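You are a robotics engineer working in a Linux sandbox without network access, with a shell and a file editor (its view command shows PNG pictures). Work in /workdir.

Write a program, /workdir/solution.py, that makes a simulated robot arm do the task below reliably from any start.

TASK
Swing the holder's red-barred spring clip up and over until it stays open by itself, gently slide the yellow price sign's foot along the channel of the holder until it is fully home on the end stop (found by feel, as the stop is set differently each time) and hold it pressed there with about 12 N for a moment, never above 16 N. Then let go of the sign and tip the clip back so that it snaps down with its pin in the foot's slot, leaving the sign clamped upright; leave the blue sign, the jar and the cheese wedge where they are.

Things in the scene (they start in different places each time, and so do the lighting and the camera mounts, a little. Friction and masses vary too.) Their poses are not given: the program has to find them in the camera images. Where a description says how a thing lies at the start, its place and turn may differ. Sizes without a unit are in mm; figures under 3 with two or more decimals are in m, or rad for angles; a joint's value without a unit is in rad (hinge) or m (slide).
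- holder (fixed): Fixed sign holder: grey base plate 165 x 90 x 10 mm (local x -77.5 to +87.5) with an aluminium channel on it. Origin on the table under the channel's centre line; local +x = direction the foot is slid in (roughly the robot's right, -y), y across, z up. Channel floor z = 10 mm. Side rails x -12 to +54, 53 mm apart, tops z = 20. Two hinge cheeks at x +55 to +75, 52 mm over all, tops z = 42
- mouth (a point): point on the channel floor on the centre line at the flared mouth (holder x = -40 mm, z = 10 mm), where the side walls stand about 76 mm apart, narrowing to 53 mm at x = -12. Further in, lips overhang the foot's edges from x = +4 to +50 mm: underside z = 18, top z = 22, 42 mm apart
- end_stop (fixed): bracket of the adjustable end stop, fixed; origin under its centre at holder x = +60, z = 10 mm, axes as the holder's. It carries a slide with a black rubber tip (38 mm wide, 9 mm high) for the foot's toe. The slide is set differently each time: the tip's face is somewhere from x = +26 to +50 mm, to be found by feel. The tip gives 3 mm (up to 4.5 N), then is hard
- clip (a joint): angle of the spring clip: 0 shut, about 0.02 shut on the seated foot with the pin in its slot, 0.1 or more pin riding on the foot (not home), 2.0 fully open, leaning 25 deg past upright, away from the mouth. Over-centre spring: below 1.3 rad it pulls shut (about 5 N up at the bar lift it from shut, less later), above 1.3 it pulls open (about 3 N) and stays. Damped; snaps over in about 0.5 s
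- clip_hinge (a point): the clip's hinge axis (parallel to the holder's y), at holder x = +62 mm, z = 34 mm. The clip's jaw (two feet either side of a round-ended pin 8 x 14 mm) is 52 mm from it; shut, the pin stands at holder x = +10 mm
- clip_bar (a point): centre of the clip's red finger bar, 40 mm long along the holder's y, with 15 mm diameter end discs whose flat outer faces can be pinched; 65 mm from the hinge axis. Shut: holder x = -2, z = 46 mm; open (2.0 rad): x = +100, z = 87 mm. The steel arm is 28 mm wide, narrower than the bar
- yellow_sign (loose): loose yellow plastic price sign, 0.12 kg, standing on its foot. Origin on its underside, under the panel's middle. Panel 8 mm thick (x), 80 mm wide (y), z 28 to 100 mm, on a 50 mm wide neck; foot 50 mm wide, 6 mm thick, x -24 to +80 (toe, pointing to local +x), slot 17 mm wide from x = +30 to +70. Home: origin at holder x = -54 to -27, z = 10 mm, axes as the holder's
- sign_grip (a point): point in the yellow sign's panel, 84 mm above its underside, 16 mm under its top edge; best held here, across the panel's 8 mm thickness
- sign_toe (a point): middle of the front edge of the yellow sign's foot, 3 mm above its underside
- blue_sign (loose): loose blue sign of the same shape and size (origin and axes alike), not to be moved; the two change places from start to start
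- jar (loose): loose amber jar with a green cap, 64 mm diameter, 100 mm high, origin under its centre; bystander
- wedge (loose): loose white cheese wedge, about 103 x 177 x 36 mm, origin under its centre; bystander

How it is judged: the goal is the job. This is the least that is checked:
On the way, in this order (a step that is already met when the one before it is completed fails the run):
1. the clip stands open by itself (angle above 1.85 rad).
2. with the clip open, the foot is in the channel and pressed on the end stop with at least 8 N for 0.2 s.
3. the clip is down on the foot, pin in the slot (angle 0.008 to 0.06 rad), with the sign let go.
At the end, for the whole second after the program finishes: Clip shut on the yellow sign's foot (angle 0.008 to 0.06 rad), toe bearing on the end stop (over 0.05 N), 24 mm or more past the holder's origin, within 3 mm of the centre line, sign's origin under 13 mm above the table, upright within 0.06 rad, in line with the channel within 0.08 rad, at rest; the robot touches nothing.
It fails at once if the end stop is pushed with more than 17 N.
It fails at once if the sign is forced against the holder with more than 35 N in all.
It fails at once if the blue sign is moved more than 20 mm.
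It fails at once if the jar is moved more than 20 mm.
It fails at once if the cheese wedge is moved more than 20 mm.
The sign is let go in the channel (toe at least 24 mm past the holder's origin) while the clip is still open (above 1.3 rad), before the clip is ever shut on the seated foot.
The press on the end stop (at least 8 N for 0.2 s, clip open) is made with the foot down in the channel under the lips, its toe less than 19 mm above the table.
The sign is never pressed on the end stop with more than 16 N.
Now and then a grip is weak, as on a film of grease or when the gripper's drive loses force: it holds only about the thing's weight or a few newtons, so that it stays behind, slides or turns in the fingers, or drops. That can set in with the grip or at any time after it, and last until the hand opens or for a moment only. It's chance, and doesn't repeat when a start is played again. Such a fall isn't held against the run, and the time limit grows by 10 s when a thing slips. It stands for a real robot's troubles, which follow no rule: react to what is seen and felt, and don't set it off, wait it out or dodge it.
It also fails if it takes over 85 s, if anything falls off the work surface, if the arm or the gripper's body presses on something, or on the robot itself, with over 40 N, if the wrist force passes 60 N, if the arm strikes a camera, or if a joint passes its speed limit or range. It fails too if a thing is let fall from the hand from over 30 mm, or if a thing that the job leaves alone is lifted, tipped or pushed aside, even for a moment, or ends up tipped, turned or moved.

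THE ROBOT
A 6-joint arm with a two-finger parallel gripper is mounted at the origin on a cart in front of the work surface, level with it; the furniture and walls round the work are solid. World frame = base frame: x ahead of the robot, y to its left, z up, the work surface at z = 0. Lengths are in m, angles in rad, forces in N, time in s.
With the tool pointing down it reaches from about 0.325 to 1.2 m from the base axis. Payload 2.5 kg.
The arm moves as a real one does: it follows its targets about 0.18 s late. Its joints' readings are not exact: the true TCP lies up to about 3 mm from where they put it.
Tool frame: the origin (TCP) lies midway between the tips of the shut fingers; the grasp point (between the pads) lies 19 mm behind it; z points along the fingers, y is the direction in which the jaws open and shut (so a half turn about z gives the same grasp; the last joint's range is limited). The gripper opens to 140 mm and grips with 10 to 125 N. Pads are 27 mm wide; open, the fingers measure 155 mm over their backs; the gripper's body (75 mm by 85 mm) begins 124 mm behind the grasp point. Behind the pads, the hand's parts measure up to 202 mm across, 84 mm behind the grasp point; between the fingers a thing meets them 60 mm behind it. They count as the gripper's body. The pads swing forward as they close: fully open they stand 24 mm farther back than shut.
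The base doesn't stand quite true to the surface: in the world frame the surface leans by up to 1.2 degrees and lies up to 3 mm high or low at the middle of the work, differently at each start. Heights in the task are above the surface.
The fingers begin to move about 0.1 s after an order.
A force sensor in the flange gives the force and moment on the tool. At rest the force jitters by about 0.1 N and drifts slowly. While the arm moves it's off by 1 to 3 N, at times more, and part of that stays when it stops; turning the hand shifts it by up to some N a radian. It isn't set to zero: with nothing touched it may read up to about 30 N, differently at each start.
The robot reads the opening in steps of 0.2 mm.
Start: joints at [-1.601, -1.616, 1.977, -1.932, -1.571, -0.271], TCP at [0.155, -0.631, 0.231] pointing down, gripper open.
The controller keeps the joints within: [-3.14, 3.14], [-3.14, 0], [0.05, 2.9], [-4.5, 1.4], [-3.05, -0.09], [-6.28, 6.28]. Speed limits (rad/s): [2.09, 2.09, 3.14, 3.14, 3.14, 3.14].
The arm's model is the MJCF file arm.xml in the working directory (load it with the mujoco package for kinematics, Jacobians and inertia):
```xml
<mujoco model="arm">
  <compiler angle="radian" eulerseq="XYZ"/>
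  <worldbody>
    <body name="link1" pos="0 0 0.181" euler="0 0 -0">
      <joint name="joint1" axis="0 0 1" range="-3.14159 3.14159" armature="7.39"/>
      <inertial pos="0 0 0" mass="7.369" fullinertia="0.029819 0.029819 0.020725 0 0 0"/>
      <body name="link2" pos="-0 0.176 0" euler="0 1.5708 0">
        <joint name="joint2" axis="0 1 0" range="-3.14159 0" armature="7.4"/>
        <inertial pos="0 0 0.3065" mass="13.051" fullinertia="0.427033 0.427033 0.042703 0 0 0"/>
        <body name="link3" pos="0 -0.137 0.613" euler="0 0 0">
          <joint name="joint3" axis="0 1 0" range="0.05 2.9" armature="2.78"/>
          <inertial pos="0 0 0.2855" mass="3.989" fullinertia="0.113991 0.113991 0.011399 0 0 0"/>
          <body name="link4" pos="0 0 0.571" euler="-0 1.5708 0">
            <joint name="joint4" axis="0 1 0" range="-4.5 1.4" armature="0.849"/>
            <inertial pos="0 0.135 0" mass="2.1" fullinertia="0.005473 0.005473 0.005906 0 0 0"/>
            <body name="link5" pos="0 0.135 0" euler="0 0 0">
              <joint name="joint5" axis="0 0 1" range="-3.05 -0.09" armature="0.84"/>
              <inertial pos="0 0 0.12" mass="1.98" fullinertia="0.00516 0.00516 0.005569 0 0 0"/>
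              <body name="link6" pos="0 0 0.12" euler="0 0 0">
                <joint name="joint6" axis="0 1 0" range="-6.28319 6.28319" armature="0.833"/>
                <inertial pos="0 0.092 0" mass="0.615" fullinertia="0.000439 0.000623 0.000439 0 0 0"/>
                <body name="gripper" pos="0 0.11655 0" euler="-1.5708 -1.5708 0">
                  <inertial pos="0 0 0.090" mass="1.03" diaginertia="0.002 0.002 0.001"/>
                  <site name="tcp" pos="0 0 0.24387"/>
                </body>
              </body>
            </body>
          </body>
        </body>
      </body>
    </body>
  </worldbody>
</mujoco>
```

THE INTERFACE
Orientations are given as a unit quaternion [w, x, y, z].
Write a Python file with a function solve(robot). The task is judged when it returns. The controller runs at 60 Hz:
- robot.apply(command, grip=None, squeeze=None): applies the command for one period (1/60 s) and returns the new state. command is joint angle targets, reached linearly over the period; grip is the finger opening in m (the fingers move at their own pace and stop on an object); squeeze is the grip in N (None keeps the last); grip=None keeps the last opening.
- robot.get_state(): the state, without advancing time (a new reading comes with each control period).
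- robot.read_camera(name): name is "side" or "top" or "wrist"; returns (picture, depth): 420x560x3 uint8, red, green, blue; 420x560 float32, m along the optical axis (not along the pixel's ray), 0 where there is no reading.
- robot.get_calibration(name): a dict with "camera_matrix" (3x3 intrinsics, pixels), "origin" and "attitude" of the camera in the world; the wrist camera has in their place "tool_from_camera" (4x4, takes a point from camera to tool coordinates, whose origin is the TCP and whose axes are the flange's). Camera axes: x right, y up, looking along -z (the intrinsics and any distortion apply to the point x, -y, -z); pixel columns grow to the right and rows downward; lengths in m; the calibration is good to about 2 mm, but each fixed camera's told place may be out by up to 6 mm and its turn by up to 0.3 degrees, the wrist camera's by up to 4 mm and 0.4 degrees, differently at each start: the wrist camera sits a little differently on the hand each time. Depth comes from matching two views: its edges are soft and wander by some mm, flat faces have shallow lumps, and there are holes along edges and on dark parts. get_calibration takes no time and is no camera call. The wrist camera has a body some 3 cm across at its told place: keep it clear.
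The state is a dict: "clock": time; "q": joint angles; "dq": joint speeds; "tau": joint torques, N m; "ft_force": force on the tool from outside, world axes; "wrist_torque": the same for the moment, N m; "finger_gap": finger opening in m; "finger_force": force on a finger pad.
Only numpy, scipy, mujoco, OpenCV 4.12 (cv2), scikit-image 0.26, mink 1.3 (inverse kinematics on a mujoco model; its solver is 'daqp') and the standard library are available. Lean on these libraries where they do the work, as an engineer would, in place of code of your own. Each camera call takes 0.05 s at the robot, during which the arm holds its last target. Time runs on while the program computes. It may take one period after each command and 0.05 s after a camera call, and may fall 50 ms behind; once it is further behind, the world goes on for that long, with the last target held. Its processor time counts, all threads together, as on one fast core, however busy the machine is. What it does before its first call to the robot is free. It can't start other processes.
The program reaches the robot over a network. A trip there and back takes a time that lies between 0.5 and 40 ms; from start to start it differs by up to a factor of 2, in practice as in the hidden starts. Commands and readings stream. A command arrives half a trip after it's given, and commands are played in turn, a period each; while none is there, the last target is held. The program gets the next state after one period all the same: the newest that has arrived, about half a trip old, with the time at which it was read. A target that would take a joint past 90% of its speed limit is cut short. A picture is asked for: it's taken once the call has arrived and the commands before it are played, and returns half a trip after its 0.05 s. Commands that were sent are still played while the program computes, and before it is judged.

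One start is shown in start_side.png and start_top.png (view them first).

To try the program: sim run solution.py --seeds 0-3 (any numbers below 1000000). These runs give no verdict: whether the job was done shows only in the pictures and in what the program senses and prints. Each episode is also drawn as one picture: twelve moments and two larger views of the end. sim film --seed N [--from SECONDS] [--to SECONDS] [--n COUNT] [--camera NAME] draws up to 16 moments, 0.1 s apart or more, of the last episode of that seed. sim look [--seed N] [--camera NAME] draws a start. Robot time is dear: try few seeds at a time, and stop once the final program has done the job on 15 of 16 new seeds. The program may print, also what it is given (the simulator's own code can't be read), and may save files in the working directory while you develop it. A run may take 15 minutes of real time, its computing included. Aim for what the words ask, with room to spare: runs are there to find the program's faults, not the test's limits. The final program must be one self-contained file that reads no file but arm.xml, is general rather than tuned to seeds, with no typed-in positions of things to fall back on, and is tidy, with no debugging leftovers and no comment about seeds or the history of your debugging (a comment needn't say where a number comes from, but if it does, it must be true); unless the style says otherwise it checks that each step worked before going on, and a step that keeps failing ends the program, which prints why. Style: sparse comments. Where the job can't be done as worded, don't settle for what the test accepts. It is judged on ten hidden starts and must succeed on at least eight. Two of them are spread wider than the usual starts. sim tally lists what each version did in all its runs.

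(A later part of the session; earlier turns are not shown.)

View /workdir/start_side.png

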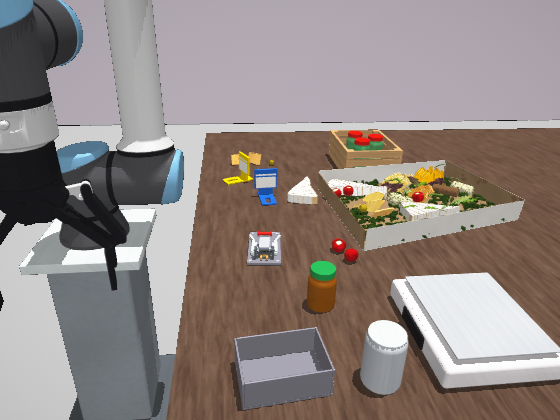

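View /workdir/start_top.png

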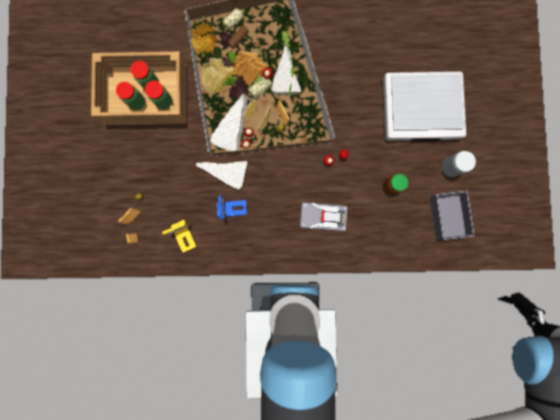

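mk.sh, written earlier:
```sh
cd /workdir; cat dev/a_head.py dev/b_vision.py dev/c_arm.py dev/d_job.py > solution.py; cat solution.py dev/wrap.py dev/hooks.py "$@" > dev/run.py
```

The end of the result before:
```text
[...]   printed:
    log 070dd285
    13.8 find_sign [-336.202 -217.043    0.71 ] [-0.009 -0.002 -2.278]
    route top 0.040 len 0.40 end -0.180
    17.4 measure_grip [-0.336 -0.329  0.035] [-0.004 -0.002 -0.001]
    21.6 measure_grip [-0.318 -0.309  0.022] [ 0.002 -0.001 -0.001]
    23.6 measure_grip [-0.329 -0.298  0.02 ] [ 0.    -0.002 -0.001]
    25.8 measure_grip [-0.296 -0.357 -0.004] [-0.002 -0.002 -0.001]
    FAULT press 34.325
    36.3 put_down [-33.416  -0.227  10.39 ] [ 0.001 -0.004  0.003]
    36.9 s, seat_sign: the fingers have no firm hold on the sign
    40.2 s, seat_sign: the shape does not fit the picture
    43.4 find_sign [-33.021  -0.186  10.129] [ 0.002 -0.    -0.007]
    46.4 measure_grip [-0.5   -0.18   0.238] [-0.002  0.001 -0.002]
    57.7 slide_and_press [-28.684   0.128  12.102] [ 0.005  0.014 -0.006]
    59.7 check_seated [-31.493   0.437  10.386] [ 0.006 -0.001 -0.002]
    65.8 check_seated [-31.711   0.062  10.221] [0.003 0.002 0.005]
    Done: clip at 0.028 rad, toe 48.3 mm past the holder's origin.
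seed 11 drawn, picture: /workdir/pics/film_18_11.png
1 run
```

```bash
cd /workdir; python dev/an.py 1f190f55 grasp:12 carry:6 put_down:12| awk '$1>25 && $1<30 || /--/' | cut -c1-150; python dev/an.py 070dd285 put_down:4 | cut -c1-150 | head -20;  cat > dev/t8.py <<'E'
import pickle,glob
exec(open('solution.py').read())
np.set_printoptions(precision=3,suppress=True,linewidth=170)
A=Arm.__new__(Arm); A.model=mujoco.MjModel.from_xml_path('arm.xml'); A.data=mujoco.MjData(A.model)
L=pickle.load(open('dev/log_070dd285.pkl','rb')); H=L['marks'][-1][2]['H']; ims=[]
for _,n,o,c,s in L['shots']:
    if n=='wrist' and 36<s['clock']<44:
        w=View(*o,c['camera_matrix'],A.forward(s['q'])@c['tool_from_camera']); im=o[0][...,::-1].copy(); im[w.yellow^ndimage.binary_erosion(w.yellow)]=(0,0,255)
        try:
            r=spot_sign(w,w.table()); print(s['clock'],(inv(H)@r)[:3,3]*1e3,rotvec(inv(H)@r)); f=fit_sign(w,r); print((inv(H)@f)[:3,3]*1e3)
        except StepFailed as e: print(e)
        ims.append(im)
cv2.imwrite('m.png',np.hstack(ims))
E
python dev/t8.py
```

View /workdir/m.png

```text
-- grasp
-- grasp
25.16 [-124.27    0.83  122.77] [-119.8     0.4   127.08] [-1.9  -0.01  0.86] [-0.02  0.61 -0.  ] 36.1 0.0
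25.36 [-122.47    0.83  114.52] [-123.8     0.73  122.53] [-1.09  0.09  0.77] [-0.03  0.55 -0.01] 36.1 0.0
25.56 [-117.77    0.85   93.04] [-122.02    1.04  112.91] [ 0.19 -0.5   0.96] [-0.03  0.52 -0.01] 36.1 0.0
25.76 [-113.59    0.86   73.9 ] [-117.69    0.98   92.69] [-0.21  0.55  1.27] [-0.02  0.51 -0.03] 36.1 0.0
25.96 [-112.55    0.86   69.13] [-113.94    0.77   75.24] [-0.86 -0.2   0.61] [-0.04  0.51 -0.02] 36.1 0.0
26.16 [-112.55    0.86   69.13] [-112.72    0.77   69.78] [-0.65 -0.39  0.37] [-0.02  0.51 -0.02] 33.4 0.0
26.36 [-112.55    0.86   69.13] [-112.57    0.84   69.19] [-0.79 -0.13  1.02] [-0.03  0.52 -0.02] 23.9 0.0
26.56 [-112.55    0.86   69.13] [-112.55    0.85   69.13] [-0.66  0.23  0.94] [-0.03  0.51 -0.03] 16.0 0.0
26.76 [-112.55    0.86   69.13] [-112.55    0.86   69.13] [-0.8   0.04  1.08] [-0.03  0.52 -0.02] 15.0 0.0
26.96 [-112.55    0.86   69.13] [-112.54    0.96   69.23] [-1.93 -0.58  4.26] [-0.22  0.65 -0.08] 6.7 38.6
27.16 [-112.55    0.86   69.13] [-112.54    1.08   69.34] [-1.71 -0.26  3.39] [-0.07  0.61 -0.03] 5.8 59.8
27.36 [-112.55    0.86   69.13] [-112.55    0.91   69.18] [-0.82  0.09  1.06] [ 0.    0.54 -0.02] 7.9 4.1
-- grasp
-- carry
-- carry
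-- put_down
-- put_down
27.39 [-112.55    0.86   69.13] [-112.55    0.91   69.17] [ 0.15 -0.02 -0.1 ] [ 0.  0. -0.] 7.9 4.1
27.59 [-112.55    0.86   69.13] [-112.55    0.91   69.17] [ 0.16 -0.29  0.02] [ 0.    0.   -0.01] 7.9 4.1
27.88 [-112.55    0.86   69.13] [-112.55    0.97   69.22] [ 0.15  0.05 -0.22] [-0.01 -0.    0.  ] 8.3 0.0
28.07 [-112.55    0.86   69.13] [-112.56    0.86   69.13] [ 0.2  -0.14 -0.34] [-0.03 -0.03 -0.01] 13.4 0.0
28.27 [-112.55    0.86   69.13] [-112.56    0.86   69.14] [ 0.13 -0.1  -0.24] [-0.03 -0.04 -0.01] 18.5 0.0
28.48 [-112.55    0.86   69.13] [-112.55    0.87   69.14] [ 0.21 -0.29 -0.01] [-0.04 -0.02 -0.01] 52.8 0.0
28.68 [-112.55    0.86   69.13] [-112.56    0.87   69.14] [ 0.18 -0.11 -0.23] [-0.03 -0.03 -0.01] 70.0 0.0
28.88 [-112.58    0.79   74.69] [-112.55    0.84   69.18] [ 0.19 -0.16 -0.42] [-0.03 -0.03 -0.  ] 70.0 0.0
29.07 [-112.71    0.37  107.63] [-112.63    0.47   77.7 ] [ 0.18 -0.64 -1.29] [-0.02  0.02  0.  ] 70.0 0.0
29.27 [-112.84   -0.01  136.69] [-112.67    0.56  108.24] [ 0.41 -0.2  -1.15] [-0.02 -0.03 -0.01] 70.0 0.0
[('measure_holder', 0.1), ('open_clip', 5.1), ('find_sign', 11.4), ('grasp', 13.9), ('carry', 16.4), ('measure_grip', 17.1), ('measure_grip', 21.2), (
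-- put_down
34.49 [-28.25   0.15  76.32] [-27.2    0.14  76.32] [ 0.98  0.22 -1.51] [ 0.21 -0.28  0.03] 8.1 5.6
34.56 [-28.41   0.15  76.32] [-27.     0.32  76.56] [1.92 0.39 0.8 ] [ 0.14 -0.76  0.02] 8.3 5.4
34.62 [-29.21   0.15  76.32] [-27.44   0.2   76.49] [ 5.02  0.36 -2.41] [ 0.22 -1.82  0.02] 8.3 4.5
34.69 [-30.57   0.15  76.32] [-28.02   0.13  76.36] [ 5.92  0.33 -3.22] [ 0.32 -2.23  0.02] 8.3 3.6
34.76 [-32.     0.15  76.32] [-28.73   0.12  76.32] [ 6.81  0.68 -3.78] [ 0.35 -2.56  0.03] 8.3 3.1
34.83 [-32.96   0.15  76.32] [-29.7    0.08  76.27] [ 7.89  1.13 -4.38] [ 0.39 -2.99  0.02] 8.3 2.6
34.89 [-33.25   0.15  76.32] [-30.83   0.03  76.21] [ 9.05  1.01 -4.63] [ 0.4  -3.39  0.02] 8.3 0.5
34.96 [-33.25   0.15  76.32] [-31.81   0.14  76.3 ] [ 9.99  1.01 -3.16] [ 0.36 -3.66  0.02] 8.3 0.2
35.02 [-33.25   0.15  76.32] [-32.51   0.14  76.31] [ 9.75  1.14 -3.45] [ 0.38 -3.62  0.01] 8.3 0.2
35.09 [-33.25   0.15  76.32] [-32.88   0.16  76.33] [ 9.67  1.18 -3.39] [ 0.39 -3.62  0.01] 8.3 0.1
35.16 [-33.25   0.15  76.32] [-33.06   0.19  76.35] [ 9.71  0.9  -2.87] [ 0.35 -3.67  0.02] 8.3 0.2
35.35 [-33.25   0.15  76.32] [-33.2    0.19  76.35] [ 9.99  0.88 -2.73] [ 0.34 -3.68  0.03] 8.3 0.2
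35.42 [-33.25   0.15  76.32] [-33.19   0.19  76.35] [ 9.97  0.8  -2.77] [ 0.34 -3.69  0.02] 8.3 0.2
35.48 [-33.25   0.15  76.32] [-33.22   0.16  76.33] [ 9.42  1.09 -3.5 ] [ 0.4  -3.53  0.02] 9.5 0.0
35.55 [-33.25   0.15  76.32] [-33.26   0.16  76.32] [ 9.53  1.05 -3.3 ] [ 0.39 -3.52  0.01] 11.3 0.0
35.62 [-33.25   0.15  76.32] [-33.24   0.15  76.33] [ 9.42  0.96 -3.28] [ 0.39 -3.52  0.01] 12.8 0.0
35.68 [-33.25   0.15  76.32] [-33.25   0.16  76.32] [ 9.3   0.98 -3.39] [ 0.4  -3.52  0.02] 14.4 0.0
35.75 [-33.25   0.15  76.32] [-33.24   0.16  76.32] [ 9.18  0.91 -3.36] [ 0.39 -3.53  0.01] 16.0 0.0
37.7083 [-204.731  129.175   -0.633] [ 0.001  0.    -0.065]
the shape does not fit the picture
43.3667 [-32.14  -11.494  -0.751] [ 0.001  0.    -0.008]
[-30.219  -2.677  10.129]
```

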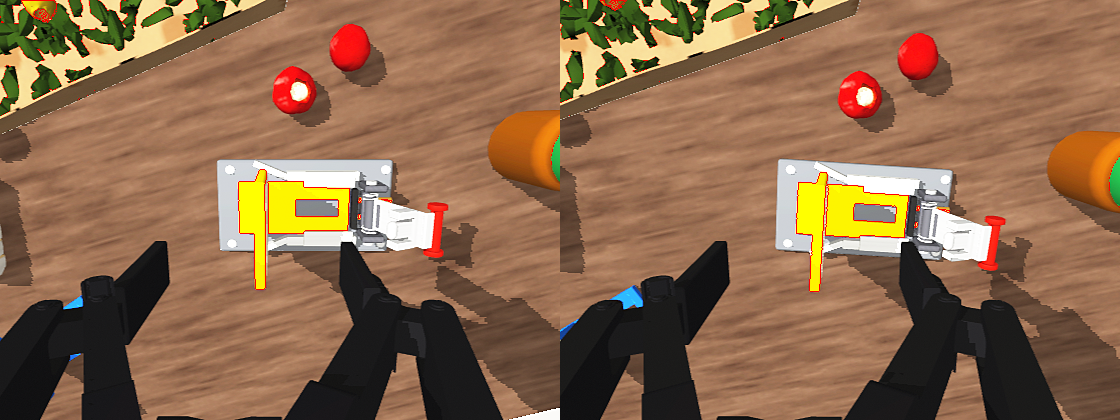

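```bash
cd /workdir; cat > dev/sub.py <<'E'
def sub(f,*pairs):
    s=open(f).read()
    for a,b in pairs:
        assert s.count(a)==1,(a,s.count(a)); s=s.replace(a,b)
    open(f,'w').write(s)
E
python - <<'E'
import sys; sys.path.insert(0,'dev'); from sub import sub
s=open('dev/b_vision.py').read()
a=s.index('def spot_sign'); b=s.index('def box_distance')
s=s[:a]+'''def spot_sign(view, table):
    """Rough pose of the yellow thing that best matches a tall thin panel on a flat foot."""
    found = []
    bridge = int(0.018 * view.K[0, 0] / view.camera[2, 3]) | 1
    for blob in blobs(view.yellow, bridge, 100):
        points = thin(view.points(blob & view.yellow), 2000)
        p = transform(inv(table), points)
        panel, foot = p[(p[:, 2] > 0.055) & (p[:, 2] < 0.125)], p[np.abs(p[:, 2]) < 0.03]
        if len(panel) < 10 or len(foot) < 40:
            continue
        centre, axis, _ = rectangle(panel)
        normal = np.array([-axis[1], axis[0]])
        normal *= np.sign((foot[:, :2].mean(0) - centre) @ normal)
        centre += axis * np.median((foot[:, :2] - centre) @ axis)
        sign = on_table(table, centre, normal)
        explained = np.mean(box_distance(SIGN, transform(inv(sign), points)) < 0.018)
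        filled = view.yellow[view.cover(transform(sign, FOOTPRINT[:-2]))].mean()
        if explained > 0.7 and filled > 0.4:
            found.append((explained + filled, sign))
    if not found:
        raise StepFailed("no yellow sign is seen standing")
    return max(found, key=lambda f: f[0])[1]


'''+s[b:]
open('dev/b_vision.py','w').write(s)
E
sh dev/mk.sh; cat > dev/t9.py <<'E'
import pickle,glob
exec(open('dev/t3.py').read().split('for f in sys.argv')[0].replace("open('solution.py').read()","open('solution.py').read().replace('        if explained > 0.7','        print(\"[%.2f %.2f n=%d]\"%(explained,filled,len(panel)),end=\" \")\\n        if explained > 0.7')"))
np.set_printoptions(precision=1,suppress=True,linewidth=170)
A=Arm.__new__(Arm); A.model=mujoco.MjModel.from_xml_path('arm.xml'); A.data=mujoco.MjData(A.model)
for f in sorted(glob.glob('dev/log_*.pkl')):
    L=pickle.load(open(f,'rb')); rgb,v=topview(f); print(f[8:16],'top',end=' '); tb=v.table(); S=spot_sign(v,tb); print()
    for i,m,k in L['marks']:
        if m!='find_sign': continue
        _,n,o,c,s=[x for x in L['shots'] if x[0]>i][0]
        w=View(*o,c['camera_matrix'],A.forward(s['q'])@c['tool_from_camera']); print('     wrist',end=' ')
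        try: r=spot_sign(w,w.table()); g=fit_sign(w,r); print('rough',(inv(g)@r)[:3,3]*1e3,'top',(inv(g)@S)[:3,3]*1e3,'%.2f'%yaw(inv(g)@S))
        except StepFailed as e: print(e)
E
python dev/t9.py
```

```text
070dd285 top [0.99 0.96 n=88] 
     wrist [1.00 0.81 n=604] rough [-1.   0.6 -1.1] top [0.2 8.2 6.5] -0.00
     wrist [0.93 0.06 n=14] [1.00 0.75 n=674] rough [ -2.3   0.4 -10.9] top [-301.8 -222.1   -2.8] -2.27
     wrist [0.99 0.76 n=642] rough [ -1.9   0.2 -10.9] top [-302.1 -222.1   -2.6] -2.27
18abf4fe top [0.16 0.47 n=17] [1.00 0.94 n=70] 
     wrist [1.00 0.83 n=591] rough [-0.7  1.3 -0.8] top [-11.1  -0.9   8.1] -0.01
1f190f55 top [0.30 0.83 n=16] [1.00 0.95 n=66] 
     wrist [1.00 0.80 n=624] rough [-1.2  1.4 -0.9] top [-9.2  3.4  1.8] -0.03
     wrist [0.81 0.65 n=648] rough [-19.8   1.3  -2. ] top [-79.6 -34.7  14.2] -0.69
     wrist [0.82 0.65 n=954] rough [-19.6  -0.3  -2. ] top [-78.7 -35.8  14. ] -0.68
27de1753 top [1.00 0.90 n=77] 
     wrist [1.00 0.81 n=570] rough [-1.   1.3 -0.7] top [-15.8  -1.9  -0.1] 0.04
     wrist [0.86 0.64 n=892] rough [-19.6   2.4  -1.7] top [-199.6  172.6   34.6] -1.11
2955b917 top [0.23 0.33 n=12] [1.00 0.95 n=58] 
     wrist [1.00 0.77 n=617] rough [-2.   1.6 -0.9] top [ 3.7  0.1 -2.1] -0.02
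4fc81e62 top [1.00 0.95 n=58] 
     wrist [1.00 0.82 n=606] rough [-1.8  0.9 -1. ] top [-2.   2.6  1.9] 0.04
9b2ec5de top [0.30 0.69 n=20] [1.00 0.92 n=76] 
     wrist [1.00 0.81 n=573] rough [-1.3  1.4 -0.9] top [-6.6 -2.9 -2.9] 0.06
ac045323 top [0.31 0.65 n=18] [1.00 0.96 n=48] 
     wrist [1.00 0.78 n=610] rough [-2.4  1.6 -0.9] top [-1.  -1.5  0.8] -0.04
ccd98053 top [0.27 0.23 n=14] [0.22 0.32 n=12] [0.99 0.88 n=82] 
     wrist [1.00 0.83 n=620] rough [-0.7  1.3 -1.1] top [1.3 6.8 5.7] 0.02
d006e56c top [0.28 0.42 n=18] [1.00 0.89 n=61] 
     wrist [1.00 0.79 n=616] rough [-1.9  1.4 -1.1] top [ 3.3 -2.7  0.6] 0.01
eccf9108 top [0.20 0.11 n=17] [0.27 0.41 n=11] [0.32 0.17 n=99] [1.00 0.93 n=70] 
ef6f5027 top [0.18 0.36 n=12] [0.22 0.08 n=49] [0.99 0.94 n=41] 
     wrist [1.00 0.80 n=587] rough [-1.4  0.9 -1. ] top [ 4.1 -0.3  0.8] 0.11
```

```bash
cd /workdir; python - <<'E'
import sys; sys.path.insert(0,'dev'); from sub import sub
sub('dev/b_vision.py',("explained > 0.7","explained > 0.6"),
("""    for blob in blobs(view.grey, 3, 300):
""","""    for blob in blobs(view.grey & (view.heights(table) > 0.002), 3, 300):
"""))
sub('dev/d_job.py',("(0.022 - 0.01 * u, 0, -0.01)","(0.018 - 0.006 * u, 0, -0.01)"))
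E
sh dev/mk.sh; python dev/t7.py | cut -c1-20,60-; time (for s in $(seq 100 147); do sim look --seed $s --camera top >/dev/null; done); python -c "
import cv2,numpy as np
im=[cv2.imread(f'pics/look_{i}.png')[130:290,90:450] for i in range(100,148)]
cv2.imwrite('m.png',np.vstack([np.hstack(im[i:i+5]) for i in range(0,45,5)]))"
```

View /workdir/m.png

```text
dev/log_070dd285.pkl.07  0.17] rough [ 0.29 -1.48  6.47]
dev/log_18abf4fe.pkl.49  0.23] rough [-0.41  8.25  6.78]
dev/log_1f190f55.pkl.59  0.14] rough [-4.59  6.55  2.25]
dev/log_27de1753.pkl.67  0.38] rough [-1.    7.11  0.17]
dev/log_2955b917.pkl08  0.11] rough [-0.88 -1.52 -1.69]
dev/log_4fc81e62.pkl.18  0.17] rough [2.31 4.05 2.65]
dev/log_9b2ec5de.pkl.49  0.24] rough [-1.55 -4.72 -2.78]
dev/log_ac045323.pkl.57  0.14] rough [-0.5   6.12  1.13]
dev/log_ccd98053.pkl7 0.05] rough [0.08 3.1  2.63]
dev/log_d006e56c.pkl.84  0.3 ] rough [6.84 2.35 2.37]
dev/log_eccf9108.pkl 0.1 ] rough [-4.33  1.78 -3.02]
dev/log_ef6f5027.pkl.68  0.12] rough [3.05 1.39 0.82]

real	1m55.086s
user	0m1.057s
sys	0m0.262s
[ WARN:0@0.007] global loadsave.cpp:275 findDecoder imread_('pics/look_100.png'): can't open/read file: check file path/integrity
Traceback (most recent call last):
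  File "<string>", line 3, in <module>
    im=[cv2.imread(f'pics/look_{i}.png')[130:290,90:450] for i in range(100,148)]
        ~~~~~~~~~~~~~~~~~~~~~~~~~~~~~~~~^^^^^^^^^^^^^^^^
TypeError: 'NoneType' object is not subscriptable
```

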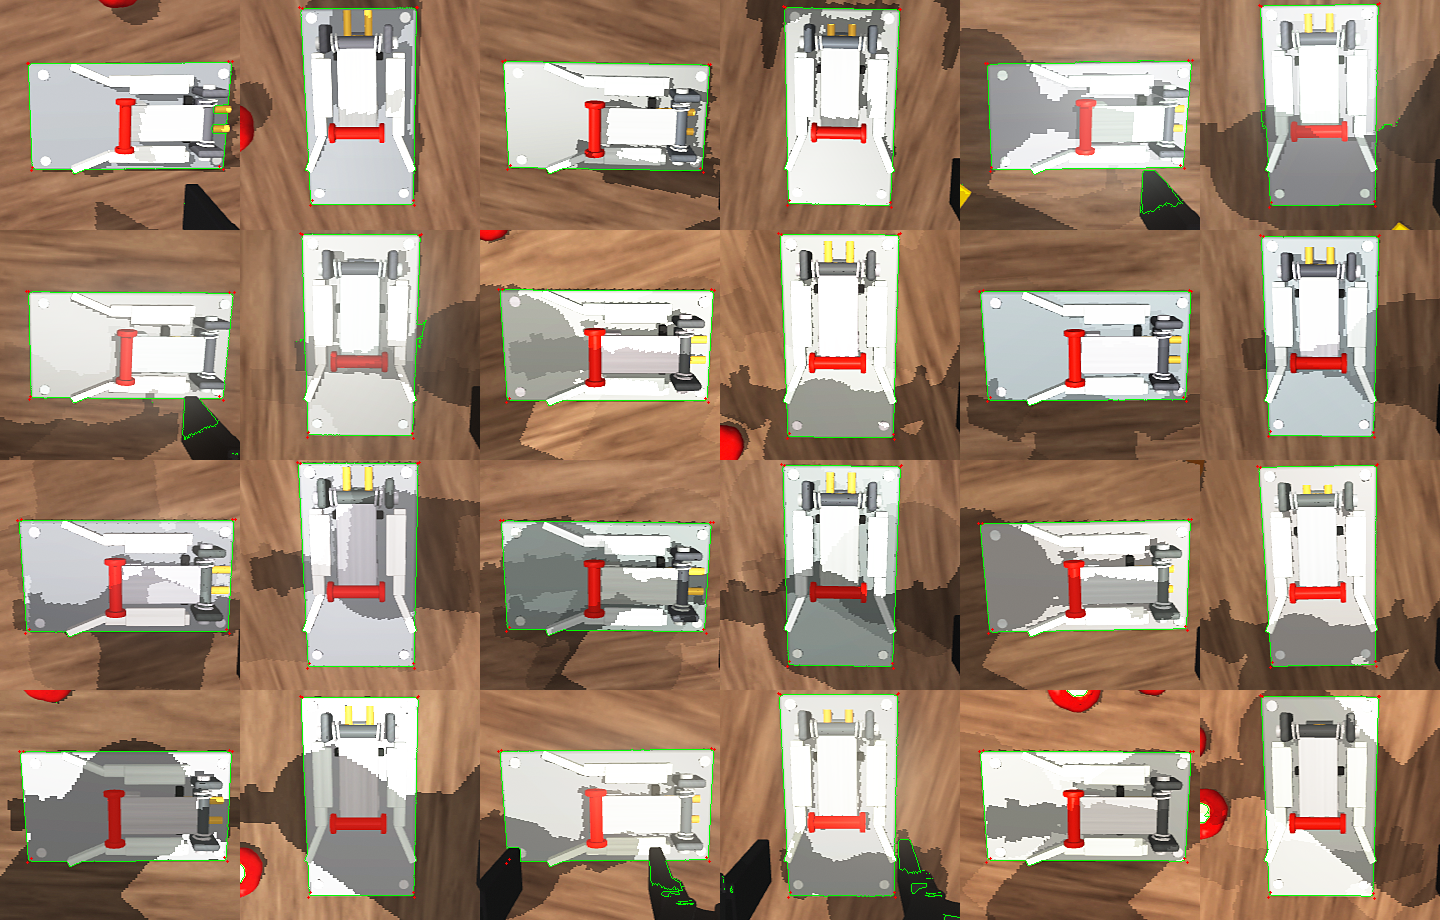

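```bash
cd /workdir; ls pics | grep look | tr '\n' ' '; python -c "
import cv2,numpy as np,glob,os
f=sorted(glob.glob('pics/look_*.png'),key=os.path.getmtime)[-45:]
im=[cv2.imread(i)[130:290,90:450] for i in f]
cv2.imwrite('m.png',np.vstack([np.hstack(im[i:i+5]) for i in range(0,45,5)]))"
```

View /workdir/m.png

```text
look_1.png look_10.png look_11.png look_12.png look_13.png look_14.png look_15.png look_16.png look_17.png look_18.png look_19.png look_2.png look_20.png look_21.png look_22.png look_23.png look_24.png look_25.png look_26.png look_27.png look_28.png look_29.png look_3.png look_30.png look_31.png look_32.png look_33.png look_34.png look_35.png look_36.png look_37.png look_38.png look_39.png look_4.png look_40.png look_41.png look_42.png look_43.png look_44.png look_45.png look_46.png look_47.png look_48.png look_49.png look_5.png look_50.png look_51.png look_52.png look_53.png look_54.png look_6.png look_7.png look_8.png look_9.png
```

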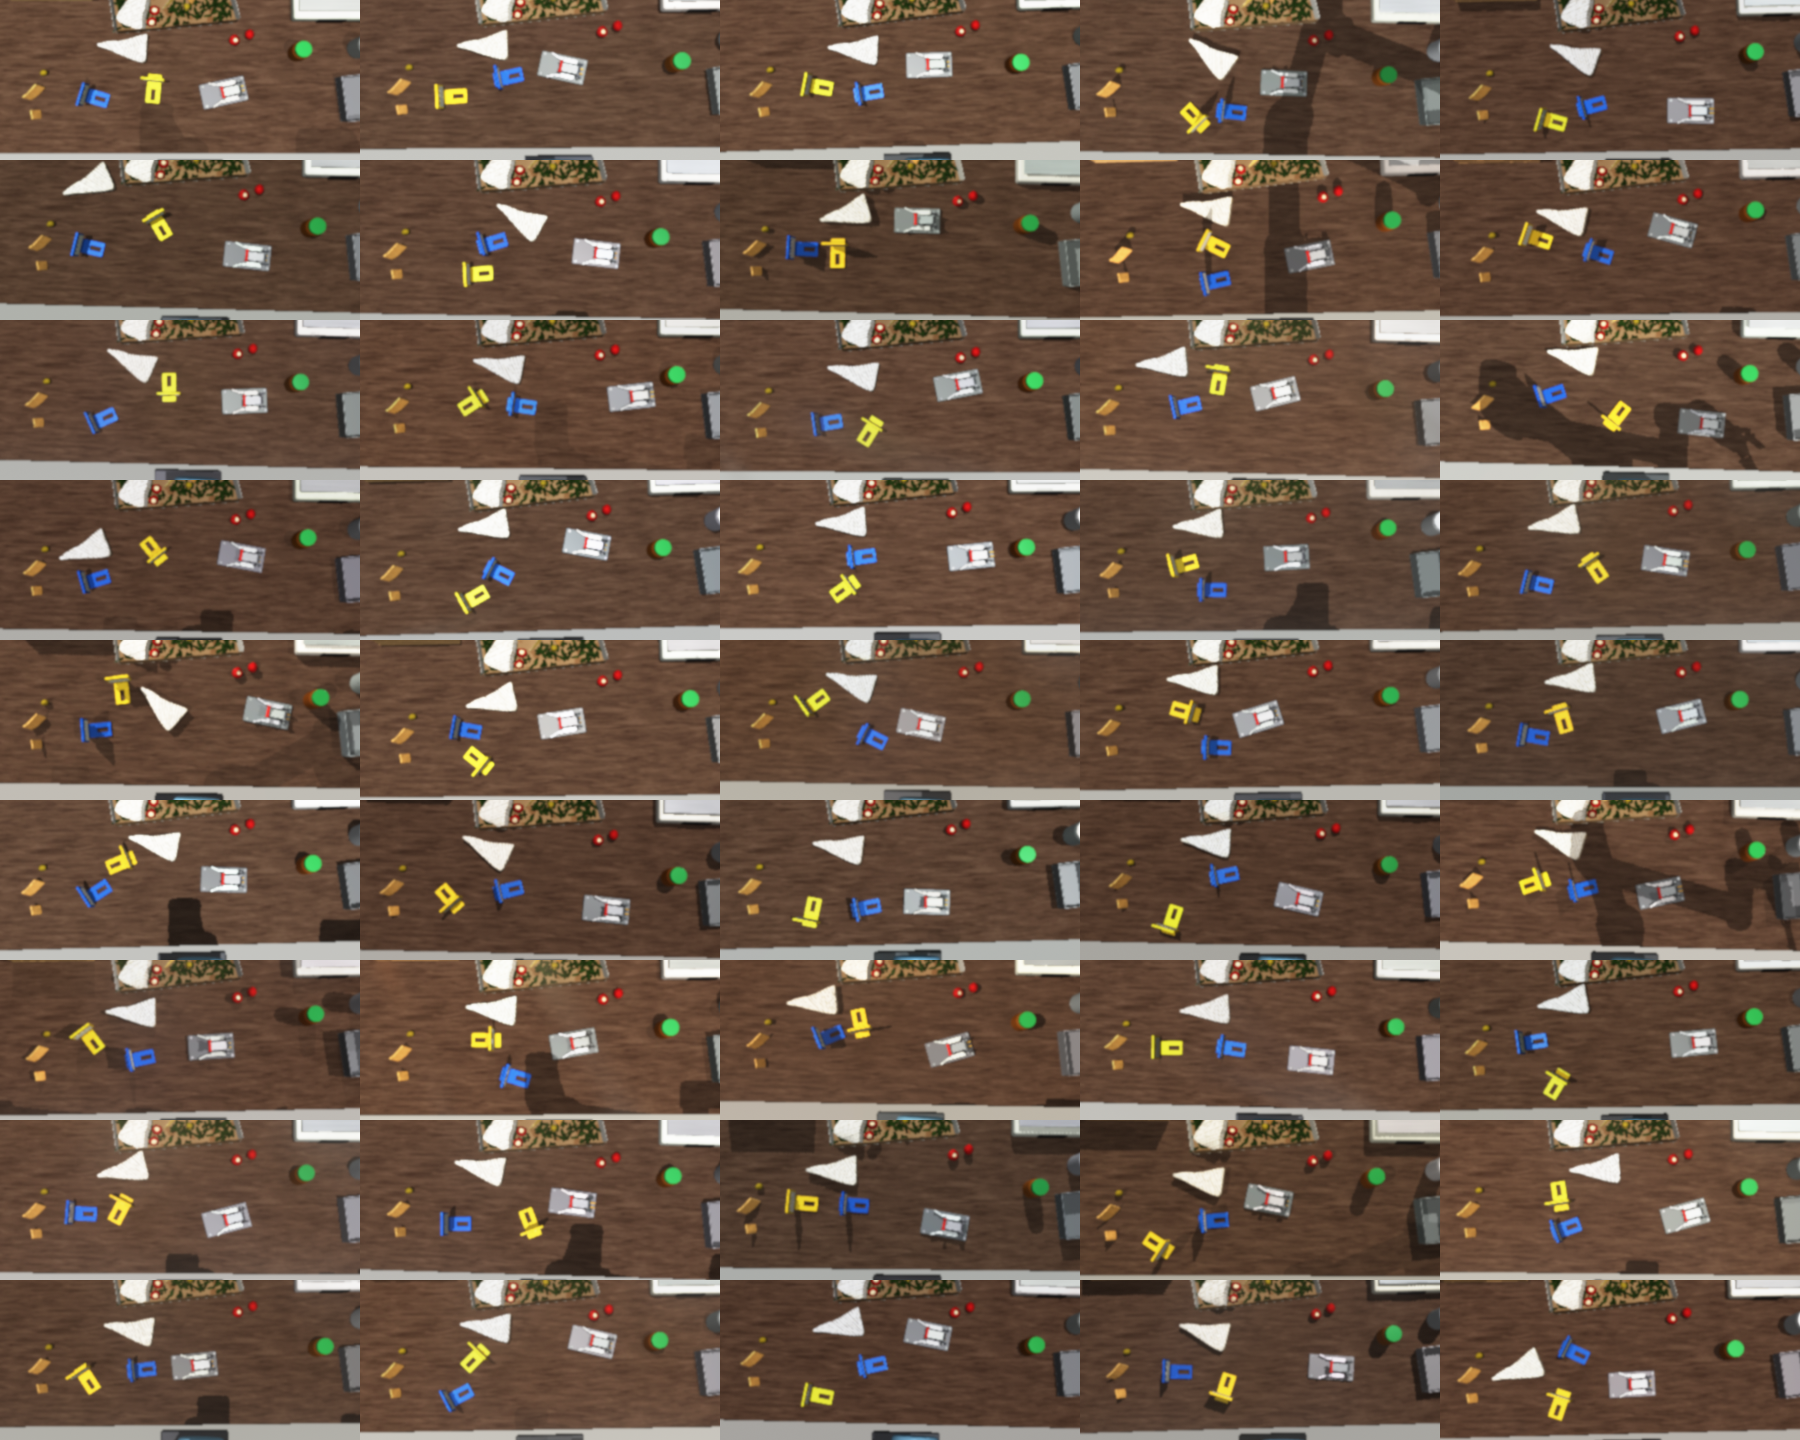

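```bash
cd /workdir; python - <<'E'
import cv2,numpy as np
from scipy import ndimage as N
for i in range(7,55):
    im=cv2.imread(f'pics/look_{i}.png')[160:265,140:385]; H,S,V=cv2.split(cv2.cvtColor(im,cv2.COLOR_BGR2HSV))
    y=(H>17)&(H<40)&(S>90)&(V>90); l,n=N.label(y); m=N.binary_erosion(l==1+np.argmax(np.bincount(l.ravel())[1:]))
    g=N.binary_opening((S<80)&(V>50)); l,n=N.label(N.binary_fill_holes(g)); c=[k for k in range(1,n+1) if (l==k).sum()>700 and ((l==k)&((H<8)|(H>170))&(S>100)).sum()>3]
    gm=N.binary_erosion(l==c[0],iterations=2) if c else g
    b=(H>90)&(H<130)&(S>80); 
    print(i+93,'Y hue',np.percentile(H[m],[3,50,97]),'sat',np.percentile(S[m],[3,50]),'holder sat',np.percentile(S[gm&g],[50,90]),'red n',(gm&((H<=10)|(H>=170))&(S>110)).sum(),'table',np.median(H),np.median(S),'blue',np.median(H[b]),np.median(S[b]))
E
```

```text
100 Y hue [25. 29. 30.] sat [139.2 163. ] holder sat [ 6. 15.] red n 29 table 11.0 112.0 blue 110.0 165.0
101 Y hue [24. 29. 30.] sat [129. 173.] holder sat [4. 7.] red n 22 table 11.0 116.0 blue 111.0 175.0
102 Y hue [23. 26. 29.] sat [143.03 174.  ] holder sat [ 8. 10.] red n 25 table 11.0 104.0 blue 111.0 169.0
103 Y hue [25. 29. 30.] sat [154. 171.] holder sat [4. 9.] red n 25 table 12.0 113.0 blue 110.0 172.0
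104 Y hue [23. 28. 29.] sat [176. 188.] holder sat [ 5. 10.] red n 29 table 12.0 109.0 blue 110.0 180.0
105 Y hue [25. 30. 30.] sat [160. 171.] holder sat [4. 9.] red n 26 table 12.0 115.0 blue 108.0 149.0
106 Y hue [23. 27. 28.] sat [119.09 196.  ] holder sat [10. 15.] red n 34 table 12.0 111.0 blue 110.0 188.0
107 Y hue [24. 29. 30.] sat [169. 193.] holder sat [ 6. 10.] red n 22 table 11.0 117.0 blue 111.0 188.0
108 Y hue [25. 28. 29.] sat [160.81 177.5 ] holder sat [ 8. 10.] red n 27 table 12.0 112.0 blue 110.0 176.0
109 Y hue [25. 29. 30.] sat [155. 165.] holder sat [ 4. 10.] red n 22 table 11.0 112.0 blue 110.5 174.0
110 Y hue [22. 24. 27.] sat [183. 203.] holder sat [12. 14.] red n 34 table 12.0 117.0 blue 111.0 190.0
111 Y hue [22. 26. 27.] sat [178. 199.] holder sat [4. 9.] red n 39 table 11.0 118.0 blue 111.0 184.0
112 Y hue [21. 23. 28.] sat [183. 199.] holder sat [5. 7.] red n 33 table 11.0 118.0 blue 111.0 180.0
113 Y hue [25. 29. 30.] sat [141. 166.] holder sat [6. 7.] red n 23 table 11.0 110.0 blue 110.0 162.0
114 Y hue [24. 29. 30.] sat [145.2 172. ] holder sat [5. 9.] red n 24 table 11.0 120.0 blue 108.0 169.0
115 Y hue [25.  29.5 30. ] sat [139.85 165.  ] holder sat [ 8. 11.] red n 26 table 11.0 112.0 blue 110.0 157.0
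116 Y hue [23. 29. 30.] sat [125. 171.] holder sat [ 5. 11.] red n 30 table 12.0 113.0 blue 111.0 168.0
117 Y hue [22. 27. 29.] sat [176. 195.] holder sat [5. 8.] red n 20 table 12.0 111.0 blue 111.0 186.0
118 Y hue [22. 25. 27.] sat [139.29 200.  ] holder sat [11. 16.] red n 32 table 11.0 117.0 blue 112.0 186.0
119 Y hue [25. 30. 30.] sat [133. 145.] holder sat [10. 16.] red n 20 table 11.0 109.0 blue 109.0 170.0
120 Y hue [25. 30. 30.] sat [130.46 172.  ] holder sat [ 8. 12.] red n 26 table 11.0 113.0 blue 109.0 173.0
121 Y hue [23. 25. 29.] sat [162. 186.] holder sat [ 9. 14.] red n 31 table 12.0 103.0 blue 112.0 170.0
122 Y hue [22. 25. 27.] sat [127.98 189.  ] holder sat [7. 9.] red n 25 table 12.0 108.0 blue 111.0 174.0
123 Y hue [22. 24. 28.] sat [155.79 201.  ] holder sat [ 7. 11.] red n 38 table 11.0 118.0 blue 111.0 189.5
124 Y hue [24. 29. 30.] sat [129.61 173.  ] holder sat [4. 9.] red n 21 table 11.0 114.0 blue 110.0 180.0
125 Y hue [24.33 30.   30.  ] sat [158. 179.] holder sat [ 9. 15.] red n 21 table 12.0 116.0 blue 111.0 171.0
126 Y hue [22. 25. 27.] sat [176.24 195.  ] holder sat [4. 7.] red n 27 table 11.0 117.0 blue 110.0 184.0
127 Y hue [22. 24. 26.] sat [115. 194.] holder sat [11. 14.] red n 26 table 12.0 107.0 blue 111.0 183.0
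128 Y hue [23. 26. 28.] sat [130.3 193. ] holder sat [6. 9.] red n 33 table 12.0 110.0 blue 110.0 182.5
129 Y hue [22. 24. 26.] sat [171.02 201.  ] holder sat [5. 7.] red n 30 table 11.0 118.0 blue 111.0 179.0
130 Y hue [25. 29. 30.] sat [149. 173.] holder sat [ 7. 12.] red n 26 table 12.0 112.0 blue 110.0 170.0
131 Y hue [25. 29. 30.] sat [127. 193.] holder sat [ 9. 12.] red n 28 table 11.0 119.0 blue 110.0 179.0
132 Y hue [22. 27. 29.] sat [133.55 198.  ] holder sat [4. 9.] red n 33 table 11.0 119.0 blue 110.0 185.0
133 Y hue [22. 26. 28.] sat [157.2 197. ] holder sat [ 6. 11.] red n 32 table 11.0 113.0 blue 111.5 175.5
134 Y hue [23. 27. 29.] sat [133.95 192.  ] holder sat [ 8. 13.] red n 29 table 11.0 121.0 blue 110.0 179.0
135 Y hue [21. 25. 28.] sat [150.9 194. ] holder sat [16. 20.] red n 39 table 11.0 122.0 blue 112.0 163.0
136 Y hue [26. 29. 30.] sat [174. 186.] holder sat [ 7. 10.] red n 23 table 11.0 115.0 blue 109.0 172.0
137 Y hue [23. 29. 30.] sat [138.75 176.  ] holder sat [5. 7.] red n 23 table 12.0 119.0 blue 110.0 164.0
138 Y hue [21. 26. 28.] sat [171. 182.] holder sat [7. 9.] red n 26 table 11.0 106.0 blue 111.0 171.0
139 Y hue [23. 27. 29.] sat [168. 185.] holder sat [ 7. 10.] red n 26 table 11.0 110.0 blue 111.0 174.0
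140 Y hue [23. 25. 27.] sat [185.06 206.  ] holder sat [16. 22.] red n 33 table 12.0 108.0 blue 111.0 187.5
141 Y hue [22. 24. 27.] sat [165.92 205.  ] holder sat [11. 16.] red n 33 table 12.0 122.0 blue 110.0 188.0
142 Y hue [24. 28. 29.] sat [144. 180.] holder sat [ 9. 12.] red n 26 table 11.0 117.0 blue 110.0 170.0
143 Y hue [22. 25. 28.] sat [121.74 189.  ] holder sat [ 9. 15.] red n 23 table 12.0 110.0 blue 111.0 169.0
144 Y hue [25. 29. 30.] sat [154.  166.5] holder sat [ 5. 10.] red n 24 table 11.0 112.0 blue 110.0 170.0
145 Y hue [26.6 30.  30. ] sat [171. 189.] holder sat [ 7. 10.] red n 25 table 11.0 117.0 blue 110.0 176.0
146 Y hue [22. 25. 27.] sat [148. 193.] holder sat [ 7. 11.] red n 33 table 11.0 107.0 blue 112.0 174.0
147 Y hue [23. 26. 28.] sat [139.82 193.  ] holder sat [ 9. 14.] red n 29 table 11.0 120.0 blue 110.0 181.0
```

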